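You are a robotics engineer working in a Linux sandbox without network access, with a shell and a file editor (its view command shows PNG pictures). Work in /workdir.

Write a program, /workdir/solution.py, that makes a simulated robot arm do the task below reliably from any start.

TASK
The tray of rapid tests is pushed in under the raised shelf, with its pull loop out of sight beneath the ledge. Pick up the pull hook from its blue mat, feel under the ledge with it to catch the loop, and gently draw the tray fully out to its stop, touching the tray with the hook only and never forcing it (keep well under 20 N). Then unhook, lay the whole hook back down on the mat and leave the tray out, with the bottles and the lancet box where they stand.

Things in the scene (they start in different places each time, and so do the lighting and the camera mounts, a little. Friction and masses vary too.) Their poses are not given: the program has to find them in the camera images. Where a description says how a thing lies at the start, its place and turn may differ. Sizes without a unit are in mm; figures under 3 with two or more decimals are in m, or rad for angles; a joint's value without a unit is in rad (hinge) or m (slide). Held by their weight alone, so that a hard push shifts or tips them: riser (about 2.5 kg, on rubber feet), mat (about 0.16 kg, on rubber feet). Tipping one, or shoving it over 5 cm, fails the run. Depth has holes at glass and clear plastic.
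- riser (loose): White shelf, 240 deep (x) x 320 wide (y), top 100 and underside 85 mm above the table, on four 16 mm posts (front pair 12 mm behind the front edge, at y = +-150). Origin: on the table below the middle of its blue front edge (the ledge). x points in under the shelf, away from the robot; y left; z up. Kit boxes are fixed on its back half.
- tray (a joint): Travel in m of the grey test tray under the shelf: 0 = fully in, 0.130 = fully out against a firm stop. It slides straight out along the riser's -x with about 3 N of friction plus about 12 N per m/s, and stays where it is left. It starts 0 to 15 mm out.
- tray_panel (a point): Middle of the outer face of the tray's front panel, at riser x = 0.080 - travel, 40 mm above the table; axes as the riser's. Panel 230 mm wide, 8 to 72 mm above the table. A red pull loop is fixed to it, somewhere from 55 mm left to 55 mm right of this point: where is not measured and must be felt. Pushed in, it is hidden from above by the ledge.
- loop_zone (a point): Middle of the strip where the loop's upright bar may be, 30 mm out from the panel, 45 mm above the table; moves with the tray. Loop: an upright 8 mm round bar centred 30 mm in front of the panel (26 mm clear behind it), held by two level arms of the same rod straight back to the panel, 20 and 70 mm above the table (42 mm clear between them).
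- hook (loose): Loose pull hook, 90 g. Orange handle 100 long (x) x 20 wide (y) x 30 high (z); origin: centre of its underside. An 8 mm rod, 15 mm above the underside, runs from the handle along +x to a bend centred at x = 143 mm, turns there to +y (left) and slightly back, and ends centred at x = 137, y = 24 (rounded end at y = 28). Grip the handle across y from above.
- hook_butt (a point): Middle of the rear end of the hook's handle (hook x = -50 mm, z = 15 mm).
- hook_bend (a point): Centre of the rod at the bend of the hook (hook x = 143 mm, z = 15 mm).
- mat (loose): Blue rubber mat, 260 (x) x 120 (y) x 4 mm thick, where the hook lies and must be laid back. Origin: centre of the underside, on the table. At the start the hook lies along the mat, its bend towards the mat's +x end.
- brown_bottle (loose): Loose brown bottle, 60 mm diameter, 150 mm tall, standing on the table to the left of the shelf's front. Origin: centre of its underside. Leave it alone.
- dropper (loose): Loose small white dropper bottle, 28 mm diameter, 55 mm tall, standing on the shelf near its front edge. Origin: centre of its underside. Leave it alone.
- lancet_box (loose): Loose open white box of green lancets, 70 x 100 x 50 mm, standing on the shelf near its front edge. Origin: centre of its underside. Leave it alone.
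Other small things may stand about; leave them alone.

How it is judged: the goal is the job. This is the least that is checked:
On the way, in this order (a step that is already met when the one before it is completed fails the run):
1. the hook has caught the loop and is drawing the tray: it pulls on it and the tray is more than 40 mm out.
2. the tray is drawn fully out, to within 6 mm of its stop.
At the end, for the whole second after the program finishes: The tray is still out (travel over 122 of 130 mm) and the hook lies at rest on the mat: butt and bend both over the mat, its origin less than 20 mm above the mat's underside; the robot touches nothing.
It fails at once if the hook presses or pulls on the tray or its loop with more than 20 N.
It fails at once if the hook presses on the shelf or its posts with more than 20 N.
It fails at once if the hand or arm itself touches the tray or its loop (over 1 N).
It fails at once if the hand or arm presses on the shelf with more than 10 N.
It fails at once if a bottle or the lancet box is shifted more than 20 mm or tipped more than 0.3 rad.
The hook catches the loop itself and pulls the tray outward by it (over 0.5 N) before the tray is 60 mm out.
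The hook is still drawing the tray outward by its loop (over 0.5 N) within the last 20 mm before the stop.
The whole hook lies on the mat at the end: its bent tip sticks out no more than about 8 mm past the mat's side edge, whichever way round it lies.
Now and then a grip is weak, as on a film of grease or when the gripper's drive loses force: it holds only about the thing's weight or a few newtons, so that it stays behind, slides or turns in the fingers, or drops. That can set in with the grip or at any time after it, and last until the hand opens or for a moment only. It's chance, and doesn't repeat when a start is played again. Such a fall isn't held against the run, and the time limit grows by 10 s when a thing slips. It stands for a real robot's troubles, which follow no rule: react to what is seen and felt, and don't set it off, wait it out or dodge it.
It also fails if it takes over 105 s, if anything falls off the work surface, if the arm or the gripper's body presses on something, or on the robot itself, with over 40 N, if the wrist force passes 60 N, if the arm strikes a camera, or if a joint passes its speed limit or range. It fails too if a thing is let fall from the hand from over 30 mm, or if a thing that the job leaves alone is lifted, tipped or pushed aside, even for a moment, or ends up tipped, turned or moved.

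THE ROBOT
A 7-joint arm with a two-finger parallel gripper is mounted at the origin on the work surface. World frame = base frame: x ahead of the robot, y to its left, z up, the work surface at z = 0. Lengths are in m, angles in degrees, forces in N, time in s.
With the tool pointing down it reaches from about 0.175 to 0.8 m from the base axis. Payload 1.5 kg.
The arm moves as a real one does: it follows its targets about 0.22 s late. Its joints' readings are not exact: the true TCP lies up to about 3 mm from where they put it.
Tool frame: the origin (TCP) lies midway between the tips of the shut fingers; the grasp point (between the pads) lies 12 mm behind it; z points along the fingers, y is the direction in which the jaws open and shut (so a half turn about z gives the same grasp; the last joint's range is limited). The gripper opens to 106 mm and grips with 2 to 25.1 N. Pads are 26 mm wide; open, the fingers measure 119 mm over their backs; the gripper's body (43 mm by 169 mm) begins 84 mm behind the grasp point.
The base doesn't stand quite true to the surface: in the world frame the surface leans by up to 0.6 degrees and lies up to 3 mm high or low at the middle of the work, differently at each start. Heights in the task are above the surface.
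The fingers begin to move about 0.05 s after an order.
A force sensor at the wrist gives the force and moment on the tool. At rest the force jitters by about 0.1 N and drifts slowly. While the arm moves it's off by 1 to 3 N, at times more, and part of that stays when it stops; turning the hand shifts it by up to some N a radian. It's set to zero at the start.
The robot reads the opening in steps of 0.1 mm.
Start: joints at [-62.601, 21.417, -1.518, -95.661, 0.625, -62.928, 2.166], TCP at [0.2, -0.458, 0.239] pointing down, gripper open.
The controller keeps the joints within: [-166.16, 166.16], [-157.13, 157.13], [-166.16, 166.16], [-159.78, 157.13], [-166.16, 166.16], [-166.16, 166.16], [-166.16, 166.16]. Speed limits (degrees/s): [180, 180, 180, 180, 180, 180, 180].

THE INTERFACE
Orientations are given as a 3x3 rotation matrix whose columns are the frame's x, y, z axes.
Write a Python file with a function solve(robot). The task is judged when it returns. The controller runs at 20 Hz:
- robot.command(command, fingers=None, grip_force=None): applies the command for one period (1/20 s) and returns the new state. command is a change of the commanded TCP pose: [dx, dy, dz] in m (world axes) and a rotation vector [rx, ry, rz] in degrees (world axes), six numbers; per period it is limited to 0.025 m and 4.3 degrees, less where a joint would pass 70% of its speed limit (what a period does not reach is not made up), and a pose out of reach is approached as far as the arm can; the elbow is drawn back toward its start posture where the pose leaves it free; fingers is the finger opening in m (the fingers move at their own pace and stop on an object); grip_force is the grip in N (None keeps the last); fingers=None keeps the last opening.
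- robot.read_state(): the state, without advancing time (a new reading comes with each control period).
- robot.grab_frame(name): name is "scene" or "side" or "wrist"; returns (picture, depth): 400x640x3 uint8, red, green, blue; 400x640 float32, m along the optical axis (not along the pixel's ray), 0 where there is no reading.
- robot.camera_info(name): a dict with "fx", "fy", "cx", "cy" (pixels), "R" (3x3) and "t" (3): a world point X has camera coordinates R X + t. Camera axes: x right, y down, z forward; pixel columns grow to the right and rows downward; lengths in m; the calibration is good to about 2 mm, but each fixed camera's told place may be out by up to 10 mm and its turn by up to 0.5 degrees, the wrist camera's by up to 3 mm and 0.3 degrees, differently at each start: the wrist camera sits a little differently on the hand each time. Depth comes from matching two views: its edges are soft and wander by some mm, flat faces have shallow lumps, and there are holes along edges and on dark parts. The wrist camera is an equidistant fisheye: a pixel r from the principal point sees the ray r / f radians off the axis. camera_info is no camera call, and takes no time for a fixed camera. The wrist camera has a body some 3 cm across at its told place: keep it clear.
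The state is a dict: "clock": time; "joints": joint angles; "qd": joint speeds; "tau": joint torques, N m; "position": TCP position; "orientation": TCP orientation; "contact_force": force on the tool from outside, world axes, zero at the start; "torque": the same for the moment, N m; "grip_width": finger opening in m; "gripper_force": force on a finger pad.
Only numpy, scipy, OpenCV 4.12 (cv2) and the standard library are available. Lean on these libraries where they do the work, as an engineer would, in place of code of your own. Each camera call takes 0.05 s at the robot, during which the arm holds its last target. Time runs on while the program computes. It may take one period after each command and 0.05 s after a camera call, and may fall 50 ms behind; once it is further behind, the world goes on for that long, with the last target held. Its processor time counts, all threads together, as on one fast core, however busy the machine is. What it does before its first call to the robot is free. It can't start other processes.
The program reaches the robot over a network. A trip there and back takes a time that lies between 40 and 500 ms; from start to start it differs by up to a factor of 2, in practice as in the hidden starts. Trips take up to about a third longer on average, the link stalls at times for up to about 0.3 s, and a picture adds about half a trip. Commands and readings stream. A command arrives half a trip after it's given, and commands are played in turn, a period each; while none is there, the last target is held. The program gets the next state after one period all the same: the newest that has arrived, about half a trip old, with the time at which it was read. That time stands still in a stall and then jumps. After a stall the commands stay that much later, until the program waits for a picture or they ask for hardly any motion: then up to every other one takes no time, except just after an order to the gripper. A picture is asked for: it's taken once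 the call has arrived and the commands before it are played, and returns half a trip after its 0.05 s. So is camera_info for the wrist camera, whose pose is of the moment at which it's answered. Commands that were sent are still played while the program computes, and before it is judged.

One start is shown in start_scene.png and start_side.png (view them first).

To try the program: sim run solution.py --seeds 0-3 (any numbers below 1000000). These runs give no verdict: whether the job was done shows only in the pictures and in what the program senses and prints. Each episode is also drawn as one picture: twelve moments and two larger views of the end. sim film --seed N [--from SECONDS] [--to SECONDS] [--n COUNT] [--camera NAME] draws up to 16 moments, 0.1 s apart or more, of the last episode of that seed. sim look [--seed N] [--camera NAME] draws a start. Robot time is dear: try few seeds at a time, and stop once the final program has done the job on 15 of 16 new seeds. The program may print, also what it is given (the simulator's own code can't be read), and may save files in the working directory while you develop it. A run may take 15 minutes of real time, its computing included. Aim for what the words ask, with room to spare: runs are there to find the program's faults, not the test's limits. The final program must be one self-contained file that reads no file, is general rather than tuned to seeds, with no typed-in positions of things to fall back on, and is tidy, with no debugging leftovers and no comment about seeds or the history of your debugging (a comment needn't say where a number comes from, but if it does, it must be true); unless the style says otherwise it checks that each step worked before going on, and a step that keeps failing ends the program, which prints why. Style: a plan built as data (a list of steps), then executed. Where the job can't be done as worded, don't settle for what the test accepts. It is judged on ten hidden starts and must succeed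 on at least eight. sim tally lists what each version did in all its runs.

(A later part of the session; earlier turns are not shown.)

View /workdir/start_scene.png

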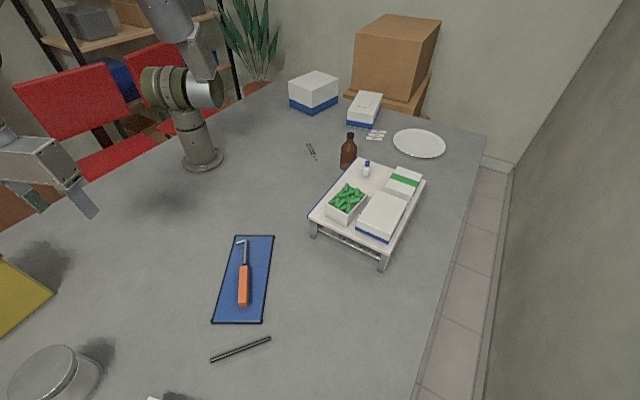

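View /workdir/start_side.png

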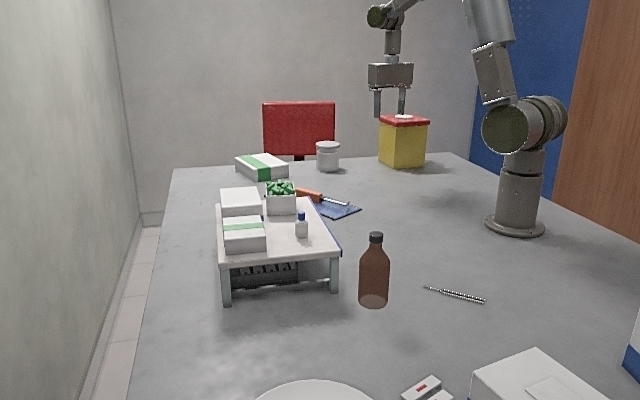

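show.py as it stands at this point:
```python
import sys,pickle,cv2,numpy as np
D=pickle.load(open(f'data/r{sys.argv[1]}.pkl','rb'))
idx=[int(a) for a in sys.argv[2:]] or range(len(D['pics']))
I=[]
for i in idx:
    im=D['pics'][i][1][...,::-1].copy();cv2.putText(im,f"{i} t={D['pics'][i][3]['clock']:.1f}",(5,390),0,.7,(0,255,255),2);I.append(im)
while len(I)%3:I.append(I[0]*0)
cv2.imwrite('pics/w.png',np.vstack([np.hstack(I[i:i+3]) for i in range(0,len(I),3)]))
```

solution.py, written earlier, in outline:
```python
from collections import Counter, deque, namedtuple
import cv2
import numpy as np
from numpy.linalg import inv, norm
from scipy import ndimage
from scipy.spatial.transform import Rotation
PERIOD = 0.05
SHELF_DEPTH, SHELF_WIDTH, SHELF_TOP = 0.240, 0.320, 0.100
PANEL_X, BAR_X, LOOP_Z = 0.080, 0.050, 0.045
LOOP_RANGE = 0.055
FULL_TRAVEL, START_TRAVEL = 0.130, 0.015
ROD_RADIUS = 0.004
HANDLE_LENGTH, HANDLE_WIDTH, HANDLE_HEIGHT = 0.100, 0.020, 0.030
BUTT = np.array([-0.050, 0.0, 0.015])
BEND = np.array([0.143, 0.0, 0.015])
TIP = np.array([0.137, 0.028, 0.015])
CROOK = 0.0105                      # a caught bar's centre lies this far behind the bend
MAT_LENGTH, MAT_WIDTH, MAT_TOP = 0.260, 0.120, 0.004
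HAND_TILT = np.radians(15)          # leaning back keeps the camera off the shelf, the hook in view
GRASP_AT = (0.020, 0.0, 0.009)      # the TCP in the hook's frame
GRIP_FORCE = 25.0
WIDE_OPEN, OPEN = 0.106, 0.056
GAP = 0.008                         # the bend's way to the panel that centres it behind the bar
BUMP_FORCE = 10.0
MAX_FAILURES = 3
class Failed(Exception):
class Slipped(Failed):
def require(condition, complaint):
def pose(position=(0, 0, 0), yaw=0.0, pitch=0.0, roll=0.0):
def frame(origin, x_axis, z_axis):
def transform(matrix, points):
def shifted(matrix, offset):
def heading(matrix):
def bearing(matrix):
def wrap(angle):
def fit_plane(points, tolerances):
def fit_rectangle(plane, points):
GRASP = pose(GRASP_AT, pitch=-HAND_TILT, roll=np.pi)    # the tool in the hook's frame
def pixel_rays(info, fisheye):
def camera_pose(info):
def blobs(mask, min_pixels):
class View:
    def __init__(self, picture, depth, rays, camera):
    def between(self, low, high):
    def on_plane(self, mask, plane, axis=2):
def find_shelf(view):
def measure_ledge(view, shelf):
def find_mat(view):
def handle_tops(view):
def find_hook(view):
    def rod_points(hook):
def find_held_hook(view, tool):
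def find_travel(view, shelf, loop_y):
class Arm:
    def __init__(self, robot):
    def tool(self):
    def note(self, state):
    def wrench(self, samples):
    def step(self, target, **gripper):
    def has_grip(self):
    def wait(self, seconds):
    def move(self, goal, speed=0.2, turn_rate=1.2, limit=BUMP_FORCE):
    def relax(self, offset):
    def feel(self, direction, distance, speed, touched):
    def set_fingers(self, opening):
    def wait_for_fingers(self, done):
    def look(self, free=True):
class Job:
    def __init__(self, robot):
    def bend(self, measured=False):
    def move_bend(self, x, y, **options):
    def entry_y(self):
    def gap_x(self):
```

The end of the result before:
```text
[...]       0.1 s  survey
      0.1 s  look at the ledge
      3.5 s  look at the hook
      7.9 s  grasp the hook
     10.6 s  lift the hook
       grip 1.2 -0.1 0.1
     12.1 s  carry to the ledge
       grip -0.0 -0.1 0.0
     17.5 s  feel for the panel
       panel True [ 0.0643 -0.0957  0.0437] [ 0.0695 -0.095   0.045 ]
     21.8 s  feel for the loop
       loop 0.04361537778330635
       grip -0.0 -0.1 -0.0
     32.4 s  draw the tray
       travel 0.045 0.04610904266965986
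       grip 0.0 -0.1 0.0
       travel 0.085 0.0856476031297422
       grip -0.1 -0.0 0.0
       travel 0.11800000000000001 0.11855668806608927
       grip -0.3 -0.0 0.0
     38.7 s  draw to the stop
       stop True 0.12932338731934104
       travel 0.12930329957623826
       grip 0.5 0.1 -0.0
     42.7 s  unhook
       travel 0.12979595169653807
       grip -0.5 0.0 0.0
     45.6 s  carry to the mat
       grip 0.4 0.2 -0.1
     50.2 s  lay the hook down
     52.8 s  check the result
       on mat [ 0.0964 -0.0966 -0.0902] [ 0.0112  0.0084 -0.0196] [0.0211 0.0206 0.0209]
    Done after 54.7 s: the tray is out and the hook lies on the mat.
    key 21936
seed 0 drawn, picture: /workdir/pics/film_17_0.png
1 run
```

```bash
cd /workdir; cat > plot.py <<'E'
import sys,pickle,cv2,numpy as np
np.set_printoptions(precision=2,suppress=True,linewidth=220)
def load(k):
    D=pickle.load(open(f'data/r{k}.pkl','rb'));S=D['shelf'];R=S[:3,:3]
    t=np.array([s['clock'] for _,s in D['log']]);P=(np.array([s['position'] for _,s in D['log']])-S[:3,3])@R
    C=np.array([c for c,_ in D['log']])@R
    F=np.array([s['contact_force'] for _,s in D['log']])@R;M=np.array([s['torque'] for _,s in D['log']])@R
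    G=np.array([(s['grip_width']*1000,s['gripper_force']) for _,s in D['log']])
    return D,t,P,C,F,M,G
if __name__=='__main__':
    D,t,P,C,F,M,G=load(sys.argv[1])
    if len(sys.argv)>2:
        i0=np.searchsorted(t,float(sys.argv[2]));m=[m for m in D['marks'] if m[1]<=i0][-1][1]-1;C=C-C[m]+P[m]
        for i in np.nonzero((t>float(sys.argv[2]))&(t<float(sys.argv[3])))[0]: print('%.2f'%t[i],C[i]*1000,P[i]*1000,F[i],M[i],G[i])
    else:
        I=np.full((1000,1800,3),255,np.uint8);X=(t/t[-1]*1780).astype(int)
        for Y,y0,k,g in ((F,250,20,5),(M,650,150,.5),(G,990,1.5,25)):
            for v in (-g,0,g): cv2.line(I,(0,int(y0-v*k)),(1800,int(y0-v*k)),(200,200,200))
            for j in range(Y.shape[1]): cv2.polylines(I,[np.c_[X,y0-Y[:,j]*k].astype(np.int32)],False,[(0,0,255),(0,160,0),(255,0,0)][j])
        for n,m in enumerate(D['marks']):
            i=min(m[1],len(X)-1);cv2.line(I,(X[i],0),(X[i],1000),(200,200,200));cv2.putText(I,f"{m[0]} {t[i]:.1f}",(X[i],15+n%4*15),0,.45,(0,0,0))
        cv2.imwrite('pics/f.png',I)
E
python3 plot.py 21936; python3 plot.py 21936 19.6 22;echo; python3 plot.py 21936 30.5 32.4; echo; python3 plot.py 21936 40.5 42.7; echo;python3 plot.py 21936 51 53
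```

View /workdir/pics/f.png

View /workdir/pics/film_17_0.png

```text
19.62 [-67.97 -95.17  38.55] [-69.97 -95.24  38.85] [-0.49  0.06 -1.13] [ 0.    0.22 -0.01] [19.92 24.98]
19.68 [-67.47 -95.17  38.55] [-69.53 -95.28  38.84] [-0.56 -0.1  -1.22] [0.   0.21 0.02] [19.92 24.98]
19.73 [-66.97 -95.17  38.55] [-69.08 -95.31  38.83] [-0.62 -0.17 -1.01] [-0.   0.2 -0. ] [19.92 24.98]
19.77 [-66.47 -95.17  38.55] [-68.6  -95.33  38.82] [-0.53 -0.15 -1.04] [0.   0.22 0.  ] [19.92 24.98]
19.82 [-65.97 -95.17  38.55] [-68.12 -95.34  38.81] [-0.6  -0.29 -1.14] [0.   0.22 0.  ] [19.92 24.98]
19.88 [-65.47 -95.17  38.55] [-67.63 -95.35  38.81] [-0.65 -0.43 -1.24] [0.01 0.21 0.01] [19.92 24.98]
19.93 [-64.97 -95.17  38.55] [-67.15 -95.36  38.8 ] [-0.5  -0.26 -1.  ] [-0.01  0.22  0.01] [19.92 24.98]
19.98 [-64.47 -95.17  38.55] [-66.66 -95.35  38.8 ] [-0.45 -0.34 -1.11] [-0.01  0.23  0.01] [19.92 24.98]
20.02 [-63.97 -95.17  38.55] [-66.18 -95.37  38.79] [-0.56 -0.19 -1.03] [0.   0.23 0.  ] [19.92 24.98]
20.07 [-63.47 -95.17  38.55] [-65.71 -95.39  38.78] [-0.46 -0.03 -1.18] [-0.    0.2  -0.01] [19.92 24.98]
20.12 [-62.97 -95.17  38.55] [-65.25 -95.42  38.76] [-0.5  -0.22 -1.03] [0.01 0.22 0.  ] [19.92 24.98]
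20.18 [-62.47 -95.17  38.55] [-64.79 -95.46  38.73] [-0.4 -0.2 -0.9] [-0.01  0.21  0.  ] [19.92 24.98]
20.23 [-61.97 -95.17  38.55] [-64.35 -95.51  38.71] [-0.69 -0.21 -1.15] [-0.    0.21 -0.  ] [19.92 24.98]
20.27 [-61.47 -95.17  38.55] [-63.9  -95.56  38.67] [-0.38 -0.33 -1.18] [0.   0.22 0.02] [19.92 24.98]
20.32 [-60.97 -95.17  38.55] [-63.47 -95.62  38.64] [-0.42 -0.12 -1.19] [-0.   0.2 -0. ] [19.92 24.98]
20.38 [-60.47 -95.17  38.55] [-63.04 -95.69  38.6 ] [-0.38 -0.29 -1.13] [-0.01  0.22 -0.  ] [19.92 24.98]
20.43 [-59.97 -95.17  38.55] [-62.62 -95.76  38.56] [-0.44 -0.24 -1.19] [-0.01  0.21  0.  ] [19.92 24.98]
20.48 [-59.47 -95.17  38.55] [-62.2  -95.84  38.51] [-0.45 -0.22 -1.09] [0.   0.21 0.01] [19.92 24.98]
20.52 [-58.97 -95.17  38.55] [-61.79 -95.92  38.46] [-0.38 -0.34 -1.07] [-0.    0.21  0.  ] [19.92 24.98]
20.57 [-58.47 -95.17  38.55] [-61.38 -96.02  38.41] [-0.31 -0.2  -1.16] [-0.01  0.21 -0.01] [19.92 24.98]
20.62 [-57.97 -95.17  38.55] [-60.86 -96.    38.41] [-0.37 -0.24 -1.36] [-0.01  0.22  0.01] [19.92 24.98]
20.68 [-57.47 -95.17  38.55] [-60.16 -95.8   38.52] [-0.26 -0.08 -1.36] [0.02 0.2  0.  ] [19.92 24.98]
20.73 [-56.97 -95.17  38.55] [-59.96 -95.74  38.45] [-1.54 -0.13 -1.06] [0.   0.36 0.  ] [19.92 24.98]
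20.77 [-56.47 -95.17  38.55] [-59.92 -95.68  38.25] [-2.23 -0.34 -0.65] [-0.03  0.45 -0.01] [19.92 24.98]
20.82 [-55.97 -95.17  38.55] [-59.87 -95.68  38.06] [-3.1  -0.4  -0.46] [-0.01  0.59 -0.01] [19.92 24.98]
20.88 [-56.53 -95.17  38.55] [-59.79 -95.65  37.9 ] [-3.71 -0.36 -0.27] [-0.    0.69 -0.03] [19.92 24.98]
20.93 [-57.67 -95.17  38.55] [-59.34 -95.61  37.86] [-4.   -0.51 -0.7 ] [-0.03  0.69 -0.04] [19.92 24.98]
20.98 [-59.37 -95.17  38.55] [-58.6  -95.68  37.94] [-3.39 -0.38 -1.02] [-0.03  0.76 -0.03] [19.92 24.98]
21.02 [-61.06 -95.17  38.55] [-57.9  -95.69  37.97] [-3.77 -0.23 -1.09] [-0.    0.8  -0.02] [19.92 24.98]
21.07 [-62.76 -95.17  38.55] [-57.28 -95.66  37.99] [-3.32 -0.26 -1.49] [-0.01  0.84 -0.03] [19.92 24.98]
21.12 [-64.46 -95.17  38.55] [-56.84 -95.69  38.05] [-3.38 -0.26 -1.81] [-0.01  0.9  -0.01] [19.92 24.98]
21.18 [-65.59 -95.17  38.55] [-56.59 -95.44  38.27] [-3.58 -0.74 -1.88] [-0.07  0.95 -0.06] [19.92 24.98]
21.23 [-66.16 -95.17  38.55] [-56.34 -94.98  38.76] [-2.72 -0.45 -1.65] [-0.07  0.85 -0.07] [19.92 24.98]
21.27 [-66.16 -95.17  38.55] [-56.37 -94.81  39.25] [-2.5   0.04 -1.48] [-0.01  0.7   0.01] [19.92 24.98]
21.32 [-66.16 -95.17  38.55] [-56.45 -94.85  39.79] [-1.23 -0.22 -1.43] [-0.    0.41  0.  ] [19.92 24.98]
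21.38 [-66.16 -95.17  38.55] [-56.73 -94.82  40.45] [-0.28 -0.18 -0.77] [ 0.01  0.17 -0.  ] [19.92 24.98]
21.43 [-66.16 -95.17  38.55] [-58.14 -94.94  40.59] [-0.18  0.14 -0.92] [0.01 0.19 0.  ] [19.92 24.98]
21.48 [-66.16 -95.17  38.55] [-60.3  -95.09  40.09] [-0.71 -0.38 -1.03] [-0.02  0.24 -0.  ] [19.92 24.98]
21.52 [-66.16 -95.17  38.55] [-61.89 -95.03  39.64] [-1.02 -0.06 -1.32] [-0.    0.23 -0.01] [19.92 24.98]
21.57 [-66.16 -95.17  38.55] [-62.69 -94.96  39.48] [-0.61  0.05 -1.33] [ 0.    0.24 -0.01] [19.92 24.98]
21.62 [-66.16 -95.17  38.55] [-63.16 -95.04  39.41] [-0.34 -0.13 -1.17] [0.   0.21 0.  ] [19.92 24.98]
21.68 [-66.16 -95.17  38.55] [-63.63 -95.07  39.3 ] [-0.43 -0.29 -1.25] [-0.03  0.21  0.  ] [19.92 24.98]
21.73 [-66.16 -95.17  38.55] [-64.19 -94.81  39.17] [-0.39 -0.2  -1.03] [-0.01  0.21  0.02] [19.92 24.98]
21.77 [-66.16 -95.17  38.55] [-64.63 -94.45  39.05] [-0.49  0.16 -1.2 ] [ 0.01  0.24 -0.02] [19.92 24.98]
21.82 [-66.16 -95.17  38.55] [-64.8  -94.41  38.98] [-0.25  0.07 -1.19] [-0.    0.24  0.01] [19.92 24.98]
21.88 [-66.16 -94.42  38.55] [-64.83 -94.63  38.96] [-0.35 -0.24 -1.16] [ 0.01  0.2  -0.01] [19.92 24.98]
21.93 [-66.16 -93.67  38.55] [-64.84 -94.84  38.94] [-0.4  -0.07 -0.93] [-0.    0.21 -0.  ] [19.92 24.98]
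21.98 [-66.16 -92.92  38.55] [-64.86 -94.94  38.91] [-0.43 -0.13 -0.97] [-0.01  0.22  0.  ] [19.92 24.98]

30.52 [-64.8   33.03  38.98] [-64.93  26.8   38.76] [-0.34 -0.35 -1.05] [-0.01  0.21  0.01] [19.92 24.98]
30.57 [-64.8   33.78  38.98] [-64.93  27.55  38.76] [-0.22 -0.55 -1.16] [-0.01  0.22  0.  ] [19.92 24.98]
30.62 [-64.8   34.53  38.98] [-64.94  28.29  38.76] [-0.5  -0.52 -1.22] [0.   0.21 0.01] [19.92 24.98]
30.68 [-64.8   35.28  38.98] [-64.97  28.92  38.75] [-0.5  -0.29 -1.02] [-0.01  0.22 -0.  ] [19.92 24.98]
30.73 [-64.8   36.03  38.98] [-65.    29.32  38.74] [-0.61 -0.16 -1.07] [-0.01  0.21  0.  ] [19.92 24.98]
30.77 [-64.8   36.78  38.98] [-64.99  29.51  38.75] [-0.53 -0.08 -1.08] [-0.   0.2 -0. ] [19.92 24.98]
30.82 [-64.8   37.53  38.98] [-64.98  29.65  38.78] [-0.43 -0.3  -0.97] [-0.02  0.22  0.01] [19.92 24.98]
30.88 [-64.8   38.28  38.98] [-64.95  30.02  38.81] [-0.54 -0.32 -0.97] [-0.02  0.2  -0.01] [19.92 24.98]
30.93 [-64.8   39.03  38.98] [-64.91  30.56  38.81] [-0.44 -0.38 -0.9 ] [-0.01  0.22 -0.  ] [19.92 24.98]
30.98 [-64.8   39.78  38.98] [-64.86  31.12  38.81] [-0.59 -0.42 -0.89] [-0.02  0.21 -0.01] [19.92 24.98]
31.02 [-64.8   40.53  38.98] [-64.85  31.75  38.8 ] [-0.39 -0.29 -1.25] [-0.01  0.22 -0.01] [19.92 24.98]
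31.07 [-64.8   41.28  38.98] [-64.87  32.47  38.78] [-0.53 -0.45 -1.07] [-0.    0.23  0.  ] [19.92 24.98]
31.12 [-64.8   42.03  38.98] [-64.9   33.23  38.77] [-0.47 -0.35 -1.04] [-0.01  0.22 -0.01] [19.92 24.98]
31.18 [-64.8   42.78  38.98] [-64.92  33.97  38.76] [-0.49 -0.12 -1.11] [-0.    0.21  0.  ] [19.92 24.98]
31.23 [-64.8   43.53  38.98] [-64.92  34.71  38.76] [-0.2  -0.08 -1.04] [ 0.01  0.2  -0.01] [19.92 24.98]
31.27 [-64.8   44.28  38.98] [-64.92  35.44  38.76] [-0.45  0.02 -1.38] [-0.01  0.23  0.  ] [19.92 24.98]
31.32 [-64.8   45.03  38.98] [-64.93  36.19  38.76] [-0.33 -0.27 -1.13] [-0.01  0.21  0.  ] [19.92 24.98]
31.38 [-64.8   45.78  38.98] [-64.96  36.72  38.75] [-0.37 -0.68 -1.09] [-0.1   0.17 -0.09] [19.92 24.98]
31.43 [-64.8   46.32  38.98] [-64.94  36.85  38.68] [-0.54 -1.17 -0.95] [-0.14  0.22 -0.11] [19.92 24.98]
31.48 [-64.8   46.45  38.98] [-64.89  37.11  38.6 ] [-0.61 -1.37 -0.78] [-0.22  0.19 -0.2 ] [19.92 24.98]
31.52 [-64.84  34.7   38.63] [-64.88  37.38  38.55] [-0.68 -1.95 -0.72] [-0.32  0.19 -0.27] [19.92 24.99]
31.57 [-64.84  34.7   38.63] [-64.85  37.63  38.49] [-0.83 -2.61 -0.57] [-0.41  0.21 -0.36] [19.92 24.99]
31.62 [-64.84  34.7   38.63] [-64.83  37.9   38.42] [-0.97 -3.08 -0.4 ] [-0.52  0.21 -0.45] [19.92 25.01]
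31.68 [-64.84  34.7   38.63] [-64.81  38.19  38.36] [-0.88 -3.67 -0.38] [-0.65  0.19 -0.56] [19.92 25.02]
31.73 [-64.84  34.7   38.63] [-64.8   38.48  38.29] [-1.21 -4.42 -0.25] [-0.8   0.18 -0.67] [19.92 25.04]
31.77 [-64.84  34.7   38.63] [-64.79  38.8   38.23] [-1.21 -5.11 -0.01] [-0.94  0.2  -0.8 ] [19.92 25.08]
31.82 [-64.84  34.7   38.63] [-64.79  39.15  38.19] [-1.3  -5.74  0.14] [-1.07  0.2  -0.92] [19.92 25.12]
31.88 [-64.84  34.7   38.63] [-64.79  39.44  38.13] [-1.45 -6.23  0.4 ] [-1.18  0.2  -1.  ] [19.92 25.16]
31.93 [-64.84  34.7   38.63] [-64.78  39.32  38.06] [-1.18 -5.99  0.1 ] [-1.14  0.16 -0.99] [19.92 25.15]
31.98 [-64.84  34.7   38.63] [-64.74  38.38  37.82] [-1.2  -5.1  -0.21] [-0.88  0.16 -0.76] [19.92 25.07]

40.55 [-190.52   34.01   38.91] [-189.12   33.84   38.82] [ 2.76  1.23 -0.63] [ 0.25 -0.42  0.17] [19.92 24.98]
40.60 [-190.77   34.01   38.91] [-189.37   33.84   38.82] [ 2.6   1.34 -0.72] [ 0.24 -0.44  0.19] [19.92 24.98]
40.65 [-191.02   34.01   38.91] [-189.62   33.84   38.82] [ 2.7   1.15 -0.53] [ 0.24 -0.43  0.19] [19.92 24.98]
40.70 [-191.27   34.01   38.91] [-189.86   33.84   38.82] [ 2.77  1.09 -0.6 ] [ 0.25 -0.43  0.19] [19.92 24.98]
40.75 [-191.52   34.01   38.91] [-190.11   33.84   38.82] [ 2.67  1.13 -0.59] [ 0.27 -0.44  0.17] [19.92 24.98]
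40.80 [-191.77   34.01   38.91] [-190.36   33.84   38.82] [ 2.6   1.15 -0.68] [ 0.26 -0.42  0.2 ] [19.92 24.98]
40.85 [-192.02   34.01   38.91] [-190.61   33.85   38.82] [ 2.5   1.22 -0.71] [ 0.25 -0.41  0.2 ] [19.92 24.98]
40.90 [-192.27   34.01   38.91] [-190.86   33.85   38.82] [ 2.61  1.24 -0.55] [ 0.26 -0.41  0.19] [19.92 24.98]
40.95 [-192.52   34.01   38.91] [-191.11   33.84   38.82] [ 2.5   1.08 -0.71] [ 0.25 -0.43  0.19] [19.92 24.98]
41.00 [-192.77   34.01   38.91] [-191.36   33.85   38.83] [ 2.48  1.16 -0.7 ] [ 0.25 -0.44  0.19] [19.92 24.98]
41.05 [-193.02   34.01   38.91] [-191.6    33.85   38.83] [ 2.6   1.09 -0.67] [ 0.27 -0.44  0.21] [19.92 24.98]
41.10 [-193.27   34.01   38.91] [-191.85   33.85   38.83] [ 2.51  1.15 -0.56] [ 0.28 -0.43  0.2 ] [19.92 24.98]
41.15 [-193.52   34.01   38.91] [-192.1    33.85   38.83] [ 2.48  1.22 -0.54] [ 0.26 -0.43  0.19] [19.92 24.98]
41.20 [-193.77   34.01   38.91] [-192.23   33.87   38.86] [ 3.19  1.27 -1.  ] [ 0.26 -0.48  0.19] [19.92 24.98]
41.25 [-194.02   34.01   38.91] [-192.24   33.84   38.9 ] [ 3.55  1.33 -1.39] [ 0.28 -0.51  0.21] [19.92 24.98]
41.30 [-194.27   34.01   38.91] [-192.29   33.86   38.94] [ 4.25  1.49 -1.71] [ 0.28 -0.55  0.21] [19.92 24.98]
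41.35 [-194.52   34.01   38.91] [-192.32   33.85   38.98] [ 4.82  1.49 -2.11] [ 0.29 -0.59  0.22] [19.92 24.98]
41.40 [-194.77   34.01   38.91] [-192.35   33.85   39.03] [ 5.38  1.51 -2.37] [ 0.29 -0.65  0.22] [19.92 24.98]
41.45 [-195.02   34.01   38.91] [-192.39   33.85   39.06] [ 5.92  1.62 -2.67] [ 0.34 -0.69  0.24] [19.92 24.98]
41.50 [-195.12   34.01   38.91] [-192.39   33.85   39.15] [ 5.69  1.6  -2.23] [ 0.32 -0.78  0.24] [19.92 24.98]
41.55 [-195.12   34.01   38.91] [-192.41   33.87   39.31] [ 6.18  1.65 -2.49] [ 0.3  -0.78  0.22] [19.92 24.98]
41.60 [-195.14   34.01   38.91] [-192.43   33.85   39.32] [ 6.64  1.79 -2.76] [ 0.32 -0.82  0.23] [19.92 24.98]
41.65 [-195.16   34.01   38.91] [-192.45   33.86   39.37] [ 7.08  1.75 -3.18] [ 0.31 -0.88  0.23] [19.92 24.98]
41.70 [-195.18   34.01   38.91] [-192.46   33.9    39.51] [ 7.02  1.69 -2.3 ] [ 0.33 -0.99  0.24] [19.92 24.98]
41.75 [-195.19   34.01   38.91] [-192.48   33.93   39.65] [ 7.24  1.84 -2.61] [ 0.32 -0.97  0.23] [19.92 24.98]
41.80 [-195.21   34.01   38.91] [-192.48   33.91   39.65] [ 7.44  1.72 -2.52] [ 0.33 -1.02  0.22] [19.92 24.98]
41.85 [-195.21   34.01   38.91] [-192.49   33.93   39.69] [ 7.48  1.75 -2.87] [ 0.33 -1.03  0.22] [19.92 24.98]
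41.90 [-195.23   34.01   38.91] [-192.5    33.92   39.69] [ 7.77  1.72 -2.83] [ 0.33 -1.03  0.23] [19.92 24.98]
41.95 [-195.23   34.01   38.91] [-192.51   33.93   39.69] [ 7.88  1.77 -2.93] [ 0.35 -1.03  0.24] [19.92 24.98]
42.00 [-189.24   33.83   39.64] [-192.51   33.93   39.7 ] [ 7.89  1.89 -2.84] [ 0.34 -1.02  0.22] [19.92 24.98]
42.05 [-189.24   33.83   39.64] [-192.51   33.93   39.7 ] [ 7.93  1.92 -3.01] [ 0.35 -1.03  0.24] [19.92 24.98]
42.10 [-189.24   33.83   39.64] [-192.51   33.92   39.7 ] [ 7.98  1.84 -3.06] [ 0.34 -1.02  0.24] [19.92 24.98]
42.15 [-189.24   33.83   39.64] [-192.51   33.92   39.71] [ 7.93  1.91 -3.02] [ 0.35 -1.01  0.22] [19.92 24.98]
42.20 [-189.24   33.83   39.64] [-192.5    33.9    39.69] [ 7.61  2.05 -2.91] [ 0.34 -0.99  0.24] [19.92 24.98]
42.25 [-189.24   33.83   39.64] [-192.34   33.56   39.54] [ 5.14  2.06 -1.25] [ 0.41 -0.72  0.33] [19.92 24.98]
42.30 [-189.24   33.83   39.64] [-192.1    33.22   39.4 ] [ 3.53  1.5  -0.61] [ 0.31 -0.55  0.24] [19.92 24.98]
42.35 [-189.24   33.83   39.64] [-191.91   32.69   39.18] [ 2.88  1.13 -0.88] [ 0.27 -0.43  0.2 ] [19.92 24.98]
42.40 [-189.24   33.83   39.64] [-191.74   32.27   39.  ] [ 2.07  0.88 -0.83] [ 0.23 -0.33  0.17] [19.92 24.98]
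42.45 [-189.24   33.83   39.64] [-191.65   32.16   38.94] [ 1.68  0.54 -0.84] [ 0.17 -0.25  0.11] [19.92 24.98]

51.05 [  10.72 -349.75   20.31] [  12.99 -349.51   23.33] [-0.48 -0.02 -1.07] [ 0.08  0.21 -0.01] [19.92 24.98]
51.10 [  10.72 -349.75   20.31] [  13.23 -349.52   22.71] [-0.35 -0.15 -1.2 ] [ 0.07  0.18 -0.02] [19.92 24.98]
51.15 [  10.72 -349.75   20.31] [  13.12 -349.56   22.01] [-0.36 -0.14 -1.19] [0.07 0.19 0.01] [19.92 24.98]
51.20 [  10.72 -349.75   20.31] [  12.95 -349.6    21.44] [-0.33 -0.14 -1.17] [0.06 0.21 0.01] [19.92 24.98]
51.25 [  10.72 -349.75   20.31] [  13.16 -349.56   21.2 ] [-0.23  0.02 -1.06] [0.08 0.21 0.02] [19.92 24.98]
51.30 [  10.72 -349.75   20.31] [  13.36 -349.5    21.1 ] [-0.28  0.05 -0.89] [ 0.08  0.2  -0.  ] [19.92 24.98]
51.35 [  10.72 -349.75   19.56] [  13.38 -349.5    21.  ] [-0.33  0.03 -1.16] [ 0.07  0.2  -0.01] [19.92 24.98]
51.40 [  10.72 -349.75   18.81] [  13.34 -349.51   20.9 ] [-0.4  -0.1  -1.12] [0.07 0.19 0.  ] [19.92 24.98]
51.45 [  10.72 -349.75   18.06] [  13.33 -349.52   20.84] [-0.42  0.08 -1.07] [0.07 0.2  0.02] [19.92 24.98]
51.50 [  10.72 -349.75   17.31] [  13.36 -349.52   20.81] [-0.37  0.03 -1.11] [0.08 0.2  0.01] [19.92 24.98]
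51.55 [  10.72 -349.75   16.56] [  13.38 -349.5    20.79] [-0.39  0.07 -1.14] [0.05 0.21 0.  ] [19.92 24.98]
51.60 [  10.72 -349.75   15.81] [  13.41 -349.5    20.77] [-0.34  0.08 -1.14] [0.07 0.21 0.  ] [19.92 24.98]
51.65 [  10.72 -349.75   15.06] [  13.43 -349.5    20.73] [-0.34  0.06 -1.02] [ 0.07  0.2  -0.01] [19.92 24.98]
51.70 [  10.72 -349.75   14.31] [  13.41 -349.52   20.54] [-0.39 -0.13 -0.87] [0.06 0.21 0.01] [19.92 24.98]
51.75 [  10.72 -349.75   13.56] [  13.37 -349.52   20.11] [-0.36 -0.11 -1.02] [0.07 0.2  0.  ] [19.92 24.98]
51.80 [  10.72 -349.75   12.81] [  13.34 -349.52   19.53] [-0.22 -0.11 -1.01] [0.07 0.21 0.01] [19.92 24.98]
51.85 [  10.72 -349.75   12.06] [  13.3  -349.51   18.88] [-0.32 -0.3  -1.03] [0.07 0.21 0.01] [19.92 24.98]
51.90 [  10.72 -349.75   11.31] [  13.28 -349.51   18.18] [-0.46 -0.1  -1.18] [ 0.06  0.2  -0.  ] [19.92 24.98]
51.95 [  10.72 -349.75   10.56] [  13.28 -349.52   17.47] [-0.45 -0.23 -1.26] [0.06 0.2  0.01] [19.92 24.98]
52.00 [  10.72 -349.75    9.81] [  13.28 -349.52   16.75] [-0.19 -0.12 -0.93] [ 0.06  0.2  -0.01] [19.92 24.98]
52.05 [  10.72 -349.75    9.06] [  13.28 -349.52   16.02] [-0.46 -0.19 -1.19] [0.05 0.19 0.  ] [19.92 24.98]
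52.10 [  10.72 -349.75    8.86] [  13.28 -349.52   15.29] [-0.3   0.05 -1.17] [ 0.07  0.19 -0.01] [19.92 24.98]
52.15 [  10.72 -349.75    8.86] [  13.29 -349.52   14.56] [-0.31 -0.14 -1.09] [ 0.05  0.21 -0.01] [19.92 24.98]
52.20 [  10.72 -349.75    8.86] [  13.37 -349.57   14.22] [-1.9   0.74  4.27] [0.25 0.55 0.02] [19.92 24.98]
52.25 [  11.31 -349.77   14.08] [  13.39 -349.57   14.13] [-4.21  1.41 10.92] [0.35 0.74 0.02] [19.92 24.98]
52.30 [  11.31 -349.77   14.08] [  13.41 -349.59   14.11] [-5.65  1.79 13.97] [0.4  0.87 0.02] [19.92 24.99]
52.35 [  11.31 -349.77   14.08] [  13.42 -349.6    14.07] [-8.1   2.86 19.85] [0.5  0.98 0.02] [19.92 24.99]
52.40 [  11.31 -349.77   14.08] [  13.43 -349.6    14.05] [-9.55  3.26 23.38] [0.51 1.14 0.01] [19.92 25.  ]
52.45 [  11.31 -349.77   14.08] [  13.45 -349.61   14.03] [-10.9    3.68  26.64] [ 0.53  1.22 -0.03] [19.92 25.  ]
52.50 [  11.31 -349.77   14.08] [  13.45 -349.62   14.02] [-11.6    3.86  28.14] [0.54 1.26 0.01] [19.92 25.  ]
52.55 [  11.31 -349.77   14.08] [  13.75 -349.56   13.98] [-4.5  -1.23  2.22] [-0.1   0.58 -0.1 ] [20.16  0.3 ]
52.60 [  11.31 -349.77   14.08] [  14.89 -349.2    11.48] [ 1.95  0.75 -1.5 ] [0.12 0.02 0.04] [26.04  0.  ]
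52.65 [  11.31 -349.77   14.08] [  13.02 -349.9    11.66] [-1.43 -0.44 -0.55] [ 0.    0.26 -0.02] [35.4  0. ]
52.70 [  11.31 -349.77   14.08] [  14.62 -349.17   13.24] [0.25 0.24 0.45] [0.06 0.1  0.01] [45.84  0.  ]
52.75 [  11.31 -349.77   14.08] [  14.82 -348.99   13.06] [ 0.07  0.48 -0.67] [0.07 0.14 0.03] [52.44  0.  ]
52.80 [  11.31 -349.76   15.67] [  13.49 -349.59   13.01] [-0.96  0.01 -0.6 ] [ 0.03  0.22 -0.01] [54.72  0.  ]
52.85 [  11.31 -349.73   18.83] [  14.07 -349.6    13.47] [ 0.32  0.24 -0.08] [ 0.07  0.13 -0.  ] [55.56  0.  ]
52.90 [  11.32 -349.69   23.57] [  14.03 -349.58   13.73] [-0.12 -0.15 -0.13] [0.05 0.16 0.02] [55.8  0. ]
52.95 [  11.32 -349.64   29.89] [  13.68 -349.73   13.78] [-0.29 -0.12 -0.24] [ 0.07  0.18 -0.02] [55.92  0.  ]
```

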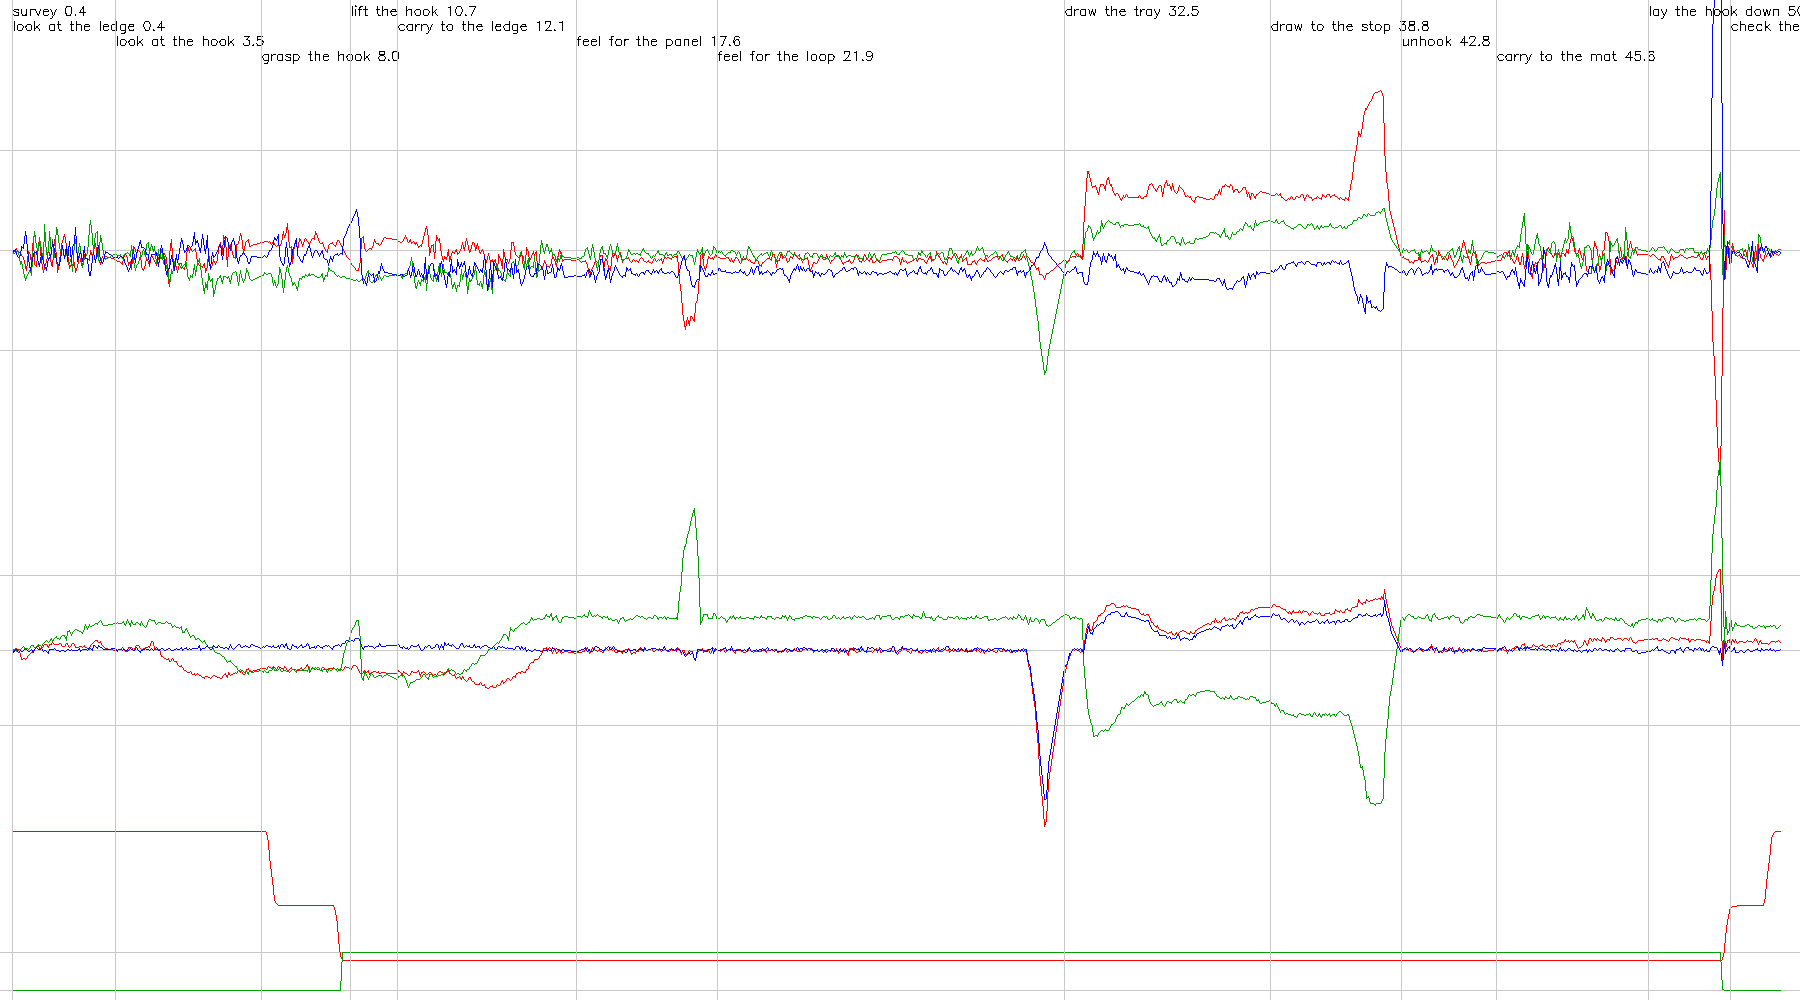

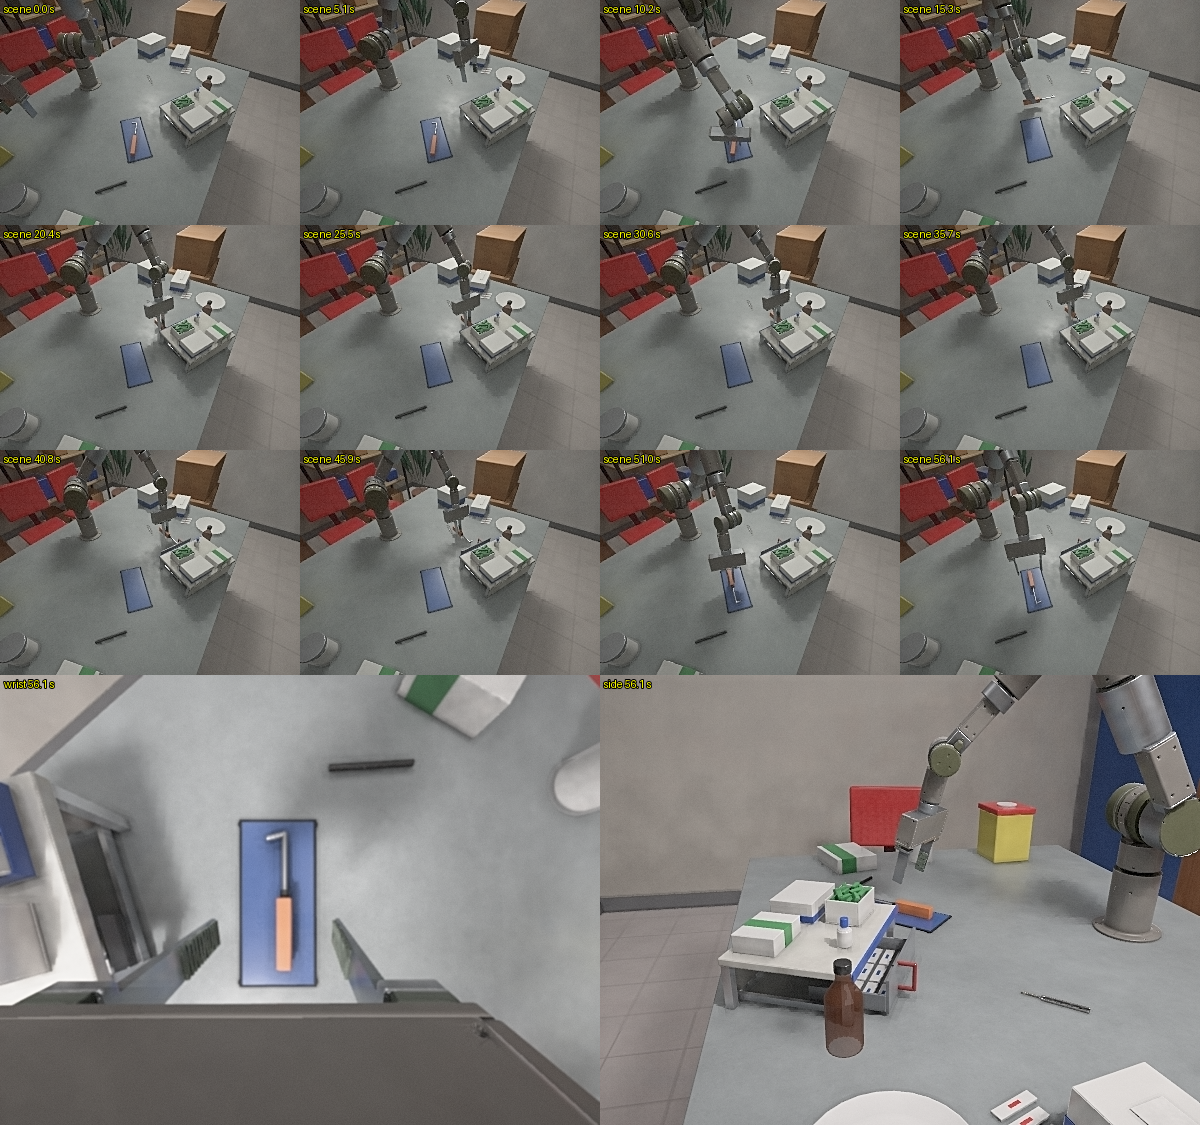

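```bash
cd /workdir; python3 plot.py 21936 49.0 51.0 | cut -c1-60; python3 plot.py 21936 16.3 18.2| cut -c1-60; python3 show.py 21936 1 5 6 7 8 9 10 11 12; cat > t2.py <<'E'
from solution import *
import pickle,sys
np.set_printoptions(precision=4,suppress=True,linewidth=200)
D=pickle.load(open(f'data/r{sys.argv[1]}.pkl','rb'))
for i,(n,im,d,s) in enumerate(D['pics']):
    if n!='wrist':continue
    T=np.eye(4);T[:3,:3]=s['orientation'];T[:3,3]=s['position']
    v=View(im,d,D['rays'],T@D['cam']);hsv=cv2.cvtColor(im,cv2.COLOR_RGB2HSV).astype(int);hsv[...,0]=(hsv[...,0]+90)%180-90
    print(i,'red',v.red.sum(),np.percentile(hsv[v.red],[5,50,95],axis=0).T.ravel() if v.red.any() else '','orange',np.percentile(hsv[v.orange],[5,50,95],axis=0).T.ravel() if v.orange.any() else '', np.median(transform(inv(D['shelf']),v.points[v.red]),0) if v.red.any() else '')
E
python3 t2.py 21936
```

View /workdir/pics/w.png

```text
49.04 [ -59.74 -349.22   38.43] [-130.28 -349.23   38.69] [ 
49.09 [ -49.89 -349.22   38.43] [-120.56 -349.29   38.65] [ 
49.14 [ -40.04 -349.22   38.43] [-110.84 -349.35   38.59] [-
49.19 [ -30.2  -349.22   38.43] [-101.11 -349.41   38.53] [-
49.24 [ -20.35 -349.22   38.43] [ -91.37 -349.45   38.47] [-
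49.29 [ -10.5  -349.22   38.43] [ -81.64 -349.5    38.39] [-
49.34 [  -2.3  -349.22   38.43] [ -71.91 -349.53   38.31] [-
49.39 [   4.26 -349.22   38.43] [ -62.17 -349.56   38.23] [-
49.44 [   9.19 -349.22   38.43] [ -52.43 -349.59   38.13] [ 
49.49 [  12.47 -349.22   38.43] [ -42.69 -349.61   38.04] [-
49.54 [  14.11 -349.22   38.43] [ -32.97 -349.63   37.94] [-
49.59 [  14.11 -349.22   38.43] [ -23.63 -349.66   37.87] [-
49.64 [  14.11 -349.22   38.43] [ -15.2  -349.72   37.8 ] [-
49.69 [  14.11 -349.22   38.43] [  -7.97 -349.81   37.71] [-
49.74 [  14.11 -349.22   38.43] [  -2.05 -349.93   37.63] [ 
49.79 [  14.11 -349.22   38.43] [   2.48 -350.06   37.61] [ 
49.84 [  14.11 -349.22   38.43] [   5.74 -350.09   37.68] [-
49.89 [  14.11 -349.22   38.43] [   7.92 -349.96   37.81] [ 
49.94 [  14.11 -349.22   38.43] [   9.33 -349.79   37.91] [-
49.99 [  14.11 -349.22   38.43] [  10.29 -349.65   38.01] [-
50.30 [  14.12 -349.22   37.94] [  12.46 -349.72   38.21] [-
50.35 [  14.15 -349.22   36.95] [  12.56 -349.7    38.24] [-
50.40 [  14.18 -349.23   35.48] [  12.65 -349.6    38.26] [-
50.45 [  14.23 -349.24   33.51] [  12.71 -349.56   38.28] [-
50.50 [  14.29 -349.26   31.05] [  12.75 -349.56   38.28] [-
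50.55 [  14.36 -349.28   28.1 ] [  12.74 -349.57   38.15] [-
50.60 [  14.42 -349.29   25.65] [  12.62 -349.59   37.73] [-
50.65 [  14.47 -349.3    23.68] [  12.7  -349.56   36.97] [-
50.70 [  14.5  -349.31   22.21] [  12.89 -349.49   35.84] [-
50.73 [  14.53 -349.32   21.22] [  12.97 -349.45   34.83] [-
50.73 [  14.54 -349.32   20.73] [  12.97 -349.45   34.83] [-
50.73 [  14.54 -349.32   20.73] [  12.97 -349.45   34.83] [-
50.90 [  14.54 -349.32   20.73] [  12.99 -349.43   27.6 ] [-
50.95 [  14.54 -349.32   20.73] [  12.95 -349.44   25.61] [-
16.32 [-163.07  -97.6    38.34] [-165.39 -127.71   37.51] [-
16.37 [-163.07  -95.87   38.34] [-165.5  -122.48   37.34] [-
16.40 [-163.07  -95.01   38.34] [-165.56 -118.97   37.21] [-
16.40 [-161.91  -95.01   38.34] [-165.56 -118.97   37.21] [-
16.52 [-159.61  -95.01   38.34] [-166.03 -107.24   36.77] [-
16.57 [-157.3   -95.01   38.34] [-166.18 -103.13   36.7 ] [-
16.62 [-155.    -95.01   38.34] [-166.31  -99.73   36.7 ] [-
16.67 [-152.7   -95.01   38.34] [-166.45  -97.33   36.77] [-
16.72 [-150.39  -95.01   38.34] [-166.35  -95.83   36.93] [-
16.77 [-149.24  -95.01   38.34] [-166.05  -94.69   37.03] [-
16.82 [-149.24  -95.01   38.34] [-164.94  -94.21   37.36] [-
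16.87 [-149.24  -95.01   38.34] [-163.22  -94.15   37.79] [-
16.92 [-149.24  -95.01   38.34] [-161.49  -94.18   37.54] [-
16.97 [-149.24  -95.01   38.34] [-159.32  -94.38   37.43] [-
17.02 [-149.24  -95.01   38.34] [-156.47  -94.66   37.85] [-
17.07 [-149.24  -95.01   38.34] [-153.86  -94.98   38.25] [ 
17.12 [-149.24  -95.01   38.34] [-152.2   -95.27   38.46] [-
17.17 [-149.24  -95.01   38.34] [-151.29  -95.32   38.54] [-
17.22 [-149.24  -95.01   38.34] [-150.42  -94.93   38.72] [-
17.57 [-148.43  -95.01   38.34] [-149.1   -94.83   39.14] [-
17.62 [-146.8   -95.02   38.34] [-149.11  -94.87   39.12] [-
17.68 [-144.37  -95.03   38.33] [-149.13  -94.9    39.07] [-
17.73 [-141.12  -95.04   38.32] [-149.15  -94.93   39.03] [-
17.77 [-137.06  -95.05   38.32] [-149.15  -94.94   38.95] [-
17.82 [-132.19  -95.06   38.31] [-148.95  -94.89   38.86] [-
17.88 [-127.31  -95.08   38.29] [-148.3   -94.96   38.82] [-
17.93 [-122.44  -95.09   38.28] [-147.52  -95.53   38.63] [-
17.98 [-117.57  -95.11   38.27] [-146.24  -96.24   38.33] [-
18.02 [-112.7   -95.12   38.26] [-143.43  -96.13   38.36] [-
18.07 [-107.83  -95.14   38.25] [-139.55  -95.68   38.59] [-
18.12 [-102.95  -95.15   38.24] [-135.12  -95.41   38.76] [-
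18.18 [-98.08 -95.17  38.23] [-130.72  -95.37   38.86] [-0.5
1 red 0  orange [  5.     9.    10.    90.   114.   125.85  88.   154.   166.  ] 
2 red 0  orange [  7.  10.  10.  84. 108. 113. 195. 222. 226.] 
3 red 0  orange [  7.   9.  10.  87. 109. 116. 130. 195. 225.] 
4 red 126 [ -1.     0.     1.    92.   103.   111.75  43.    84.   111.75] orange [  9.   9.  10.  83. 106. 114.  94. 141. 220.] [0.0364 0.0423 0.0293]
5 red 0  orange [  9.   9.  10.  84. 106. 112.  98. 144. 220.] 
6 red 537 [ -2.   0.   0.  94. 111. 120.  68. 120. 150.] orange [  9.   9.  10.  83. 107. 113.  96. 147. 222.] [0.0015 0.0426 0.0567]
7 red 863 [ -2.    0.    0.   94.1 114.  122.   81.  132.  163. ] orange [  8.   9.  10.  83. 106. 113.  94. 139. 217.] [-0.0366  0.0433  0.0692]
8 red 874 [ -1.     0.     0.    93.   113.5  122.    80.65 132.   165.  ] orange [  8.   9.  10.  83. 106. 113.  94. 138. 217.] [-0.069   0.0437  0.07  ]
9 red 890 [ -1.   0.   0.  94. 114. 122.  85. 133. 164.] orange [  8.   9.  10.  83. 106. 113.  93. 137. 216.] [-0.0792  0.0442  0.0704]
10 red 454 [ -1.     0.     0.    94.   110.   121.    76.65 117.   133.  ] orange [  8.   9.  10.  83. 104. 112.  90. 134. 217.] [-0.0816  0.0444  0.0334]
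11 red 0  orange [  7.   9.  10.  84. 110. 117. 112. 173. 222.] 
12 red 0  orange [  8.  10.  10.  88. 108. 114. 167. 225. 228.]
```

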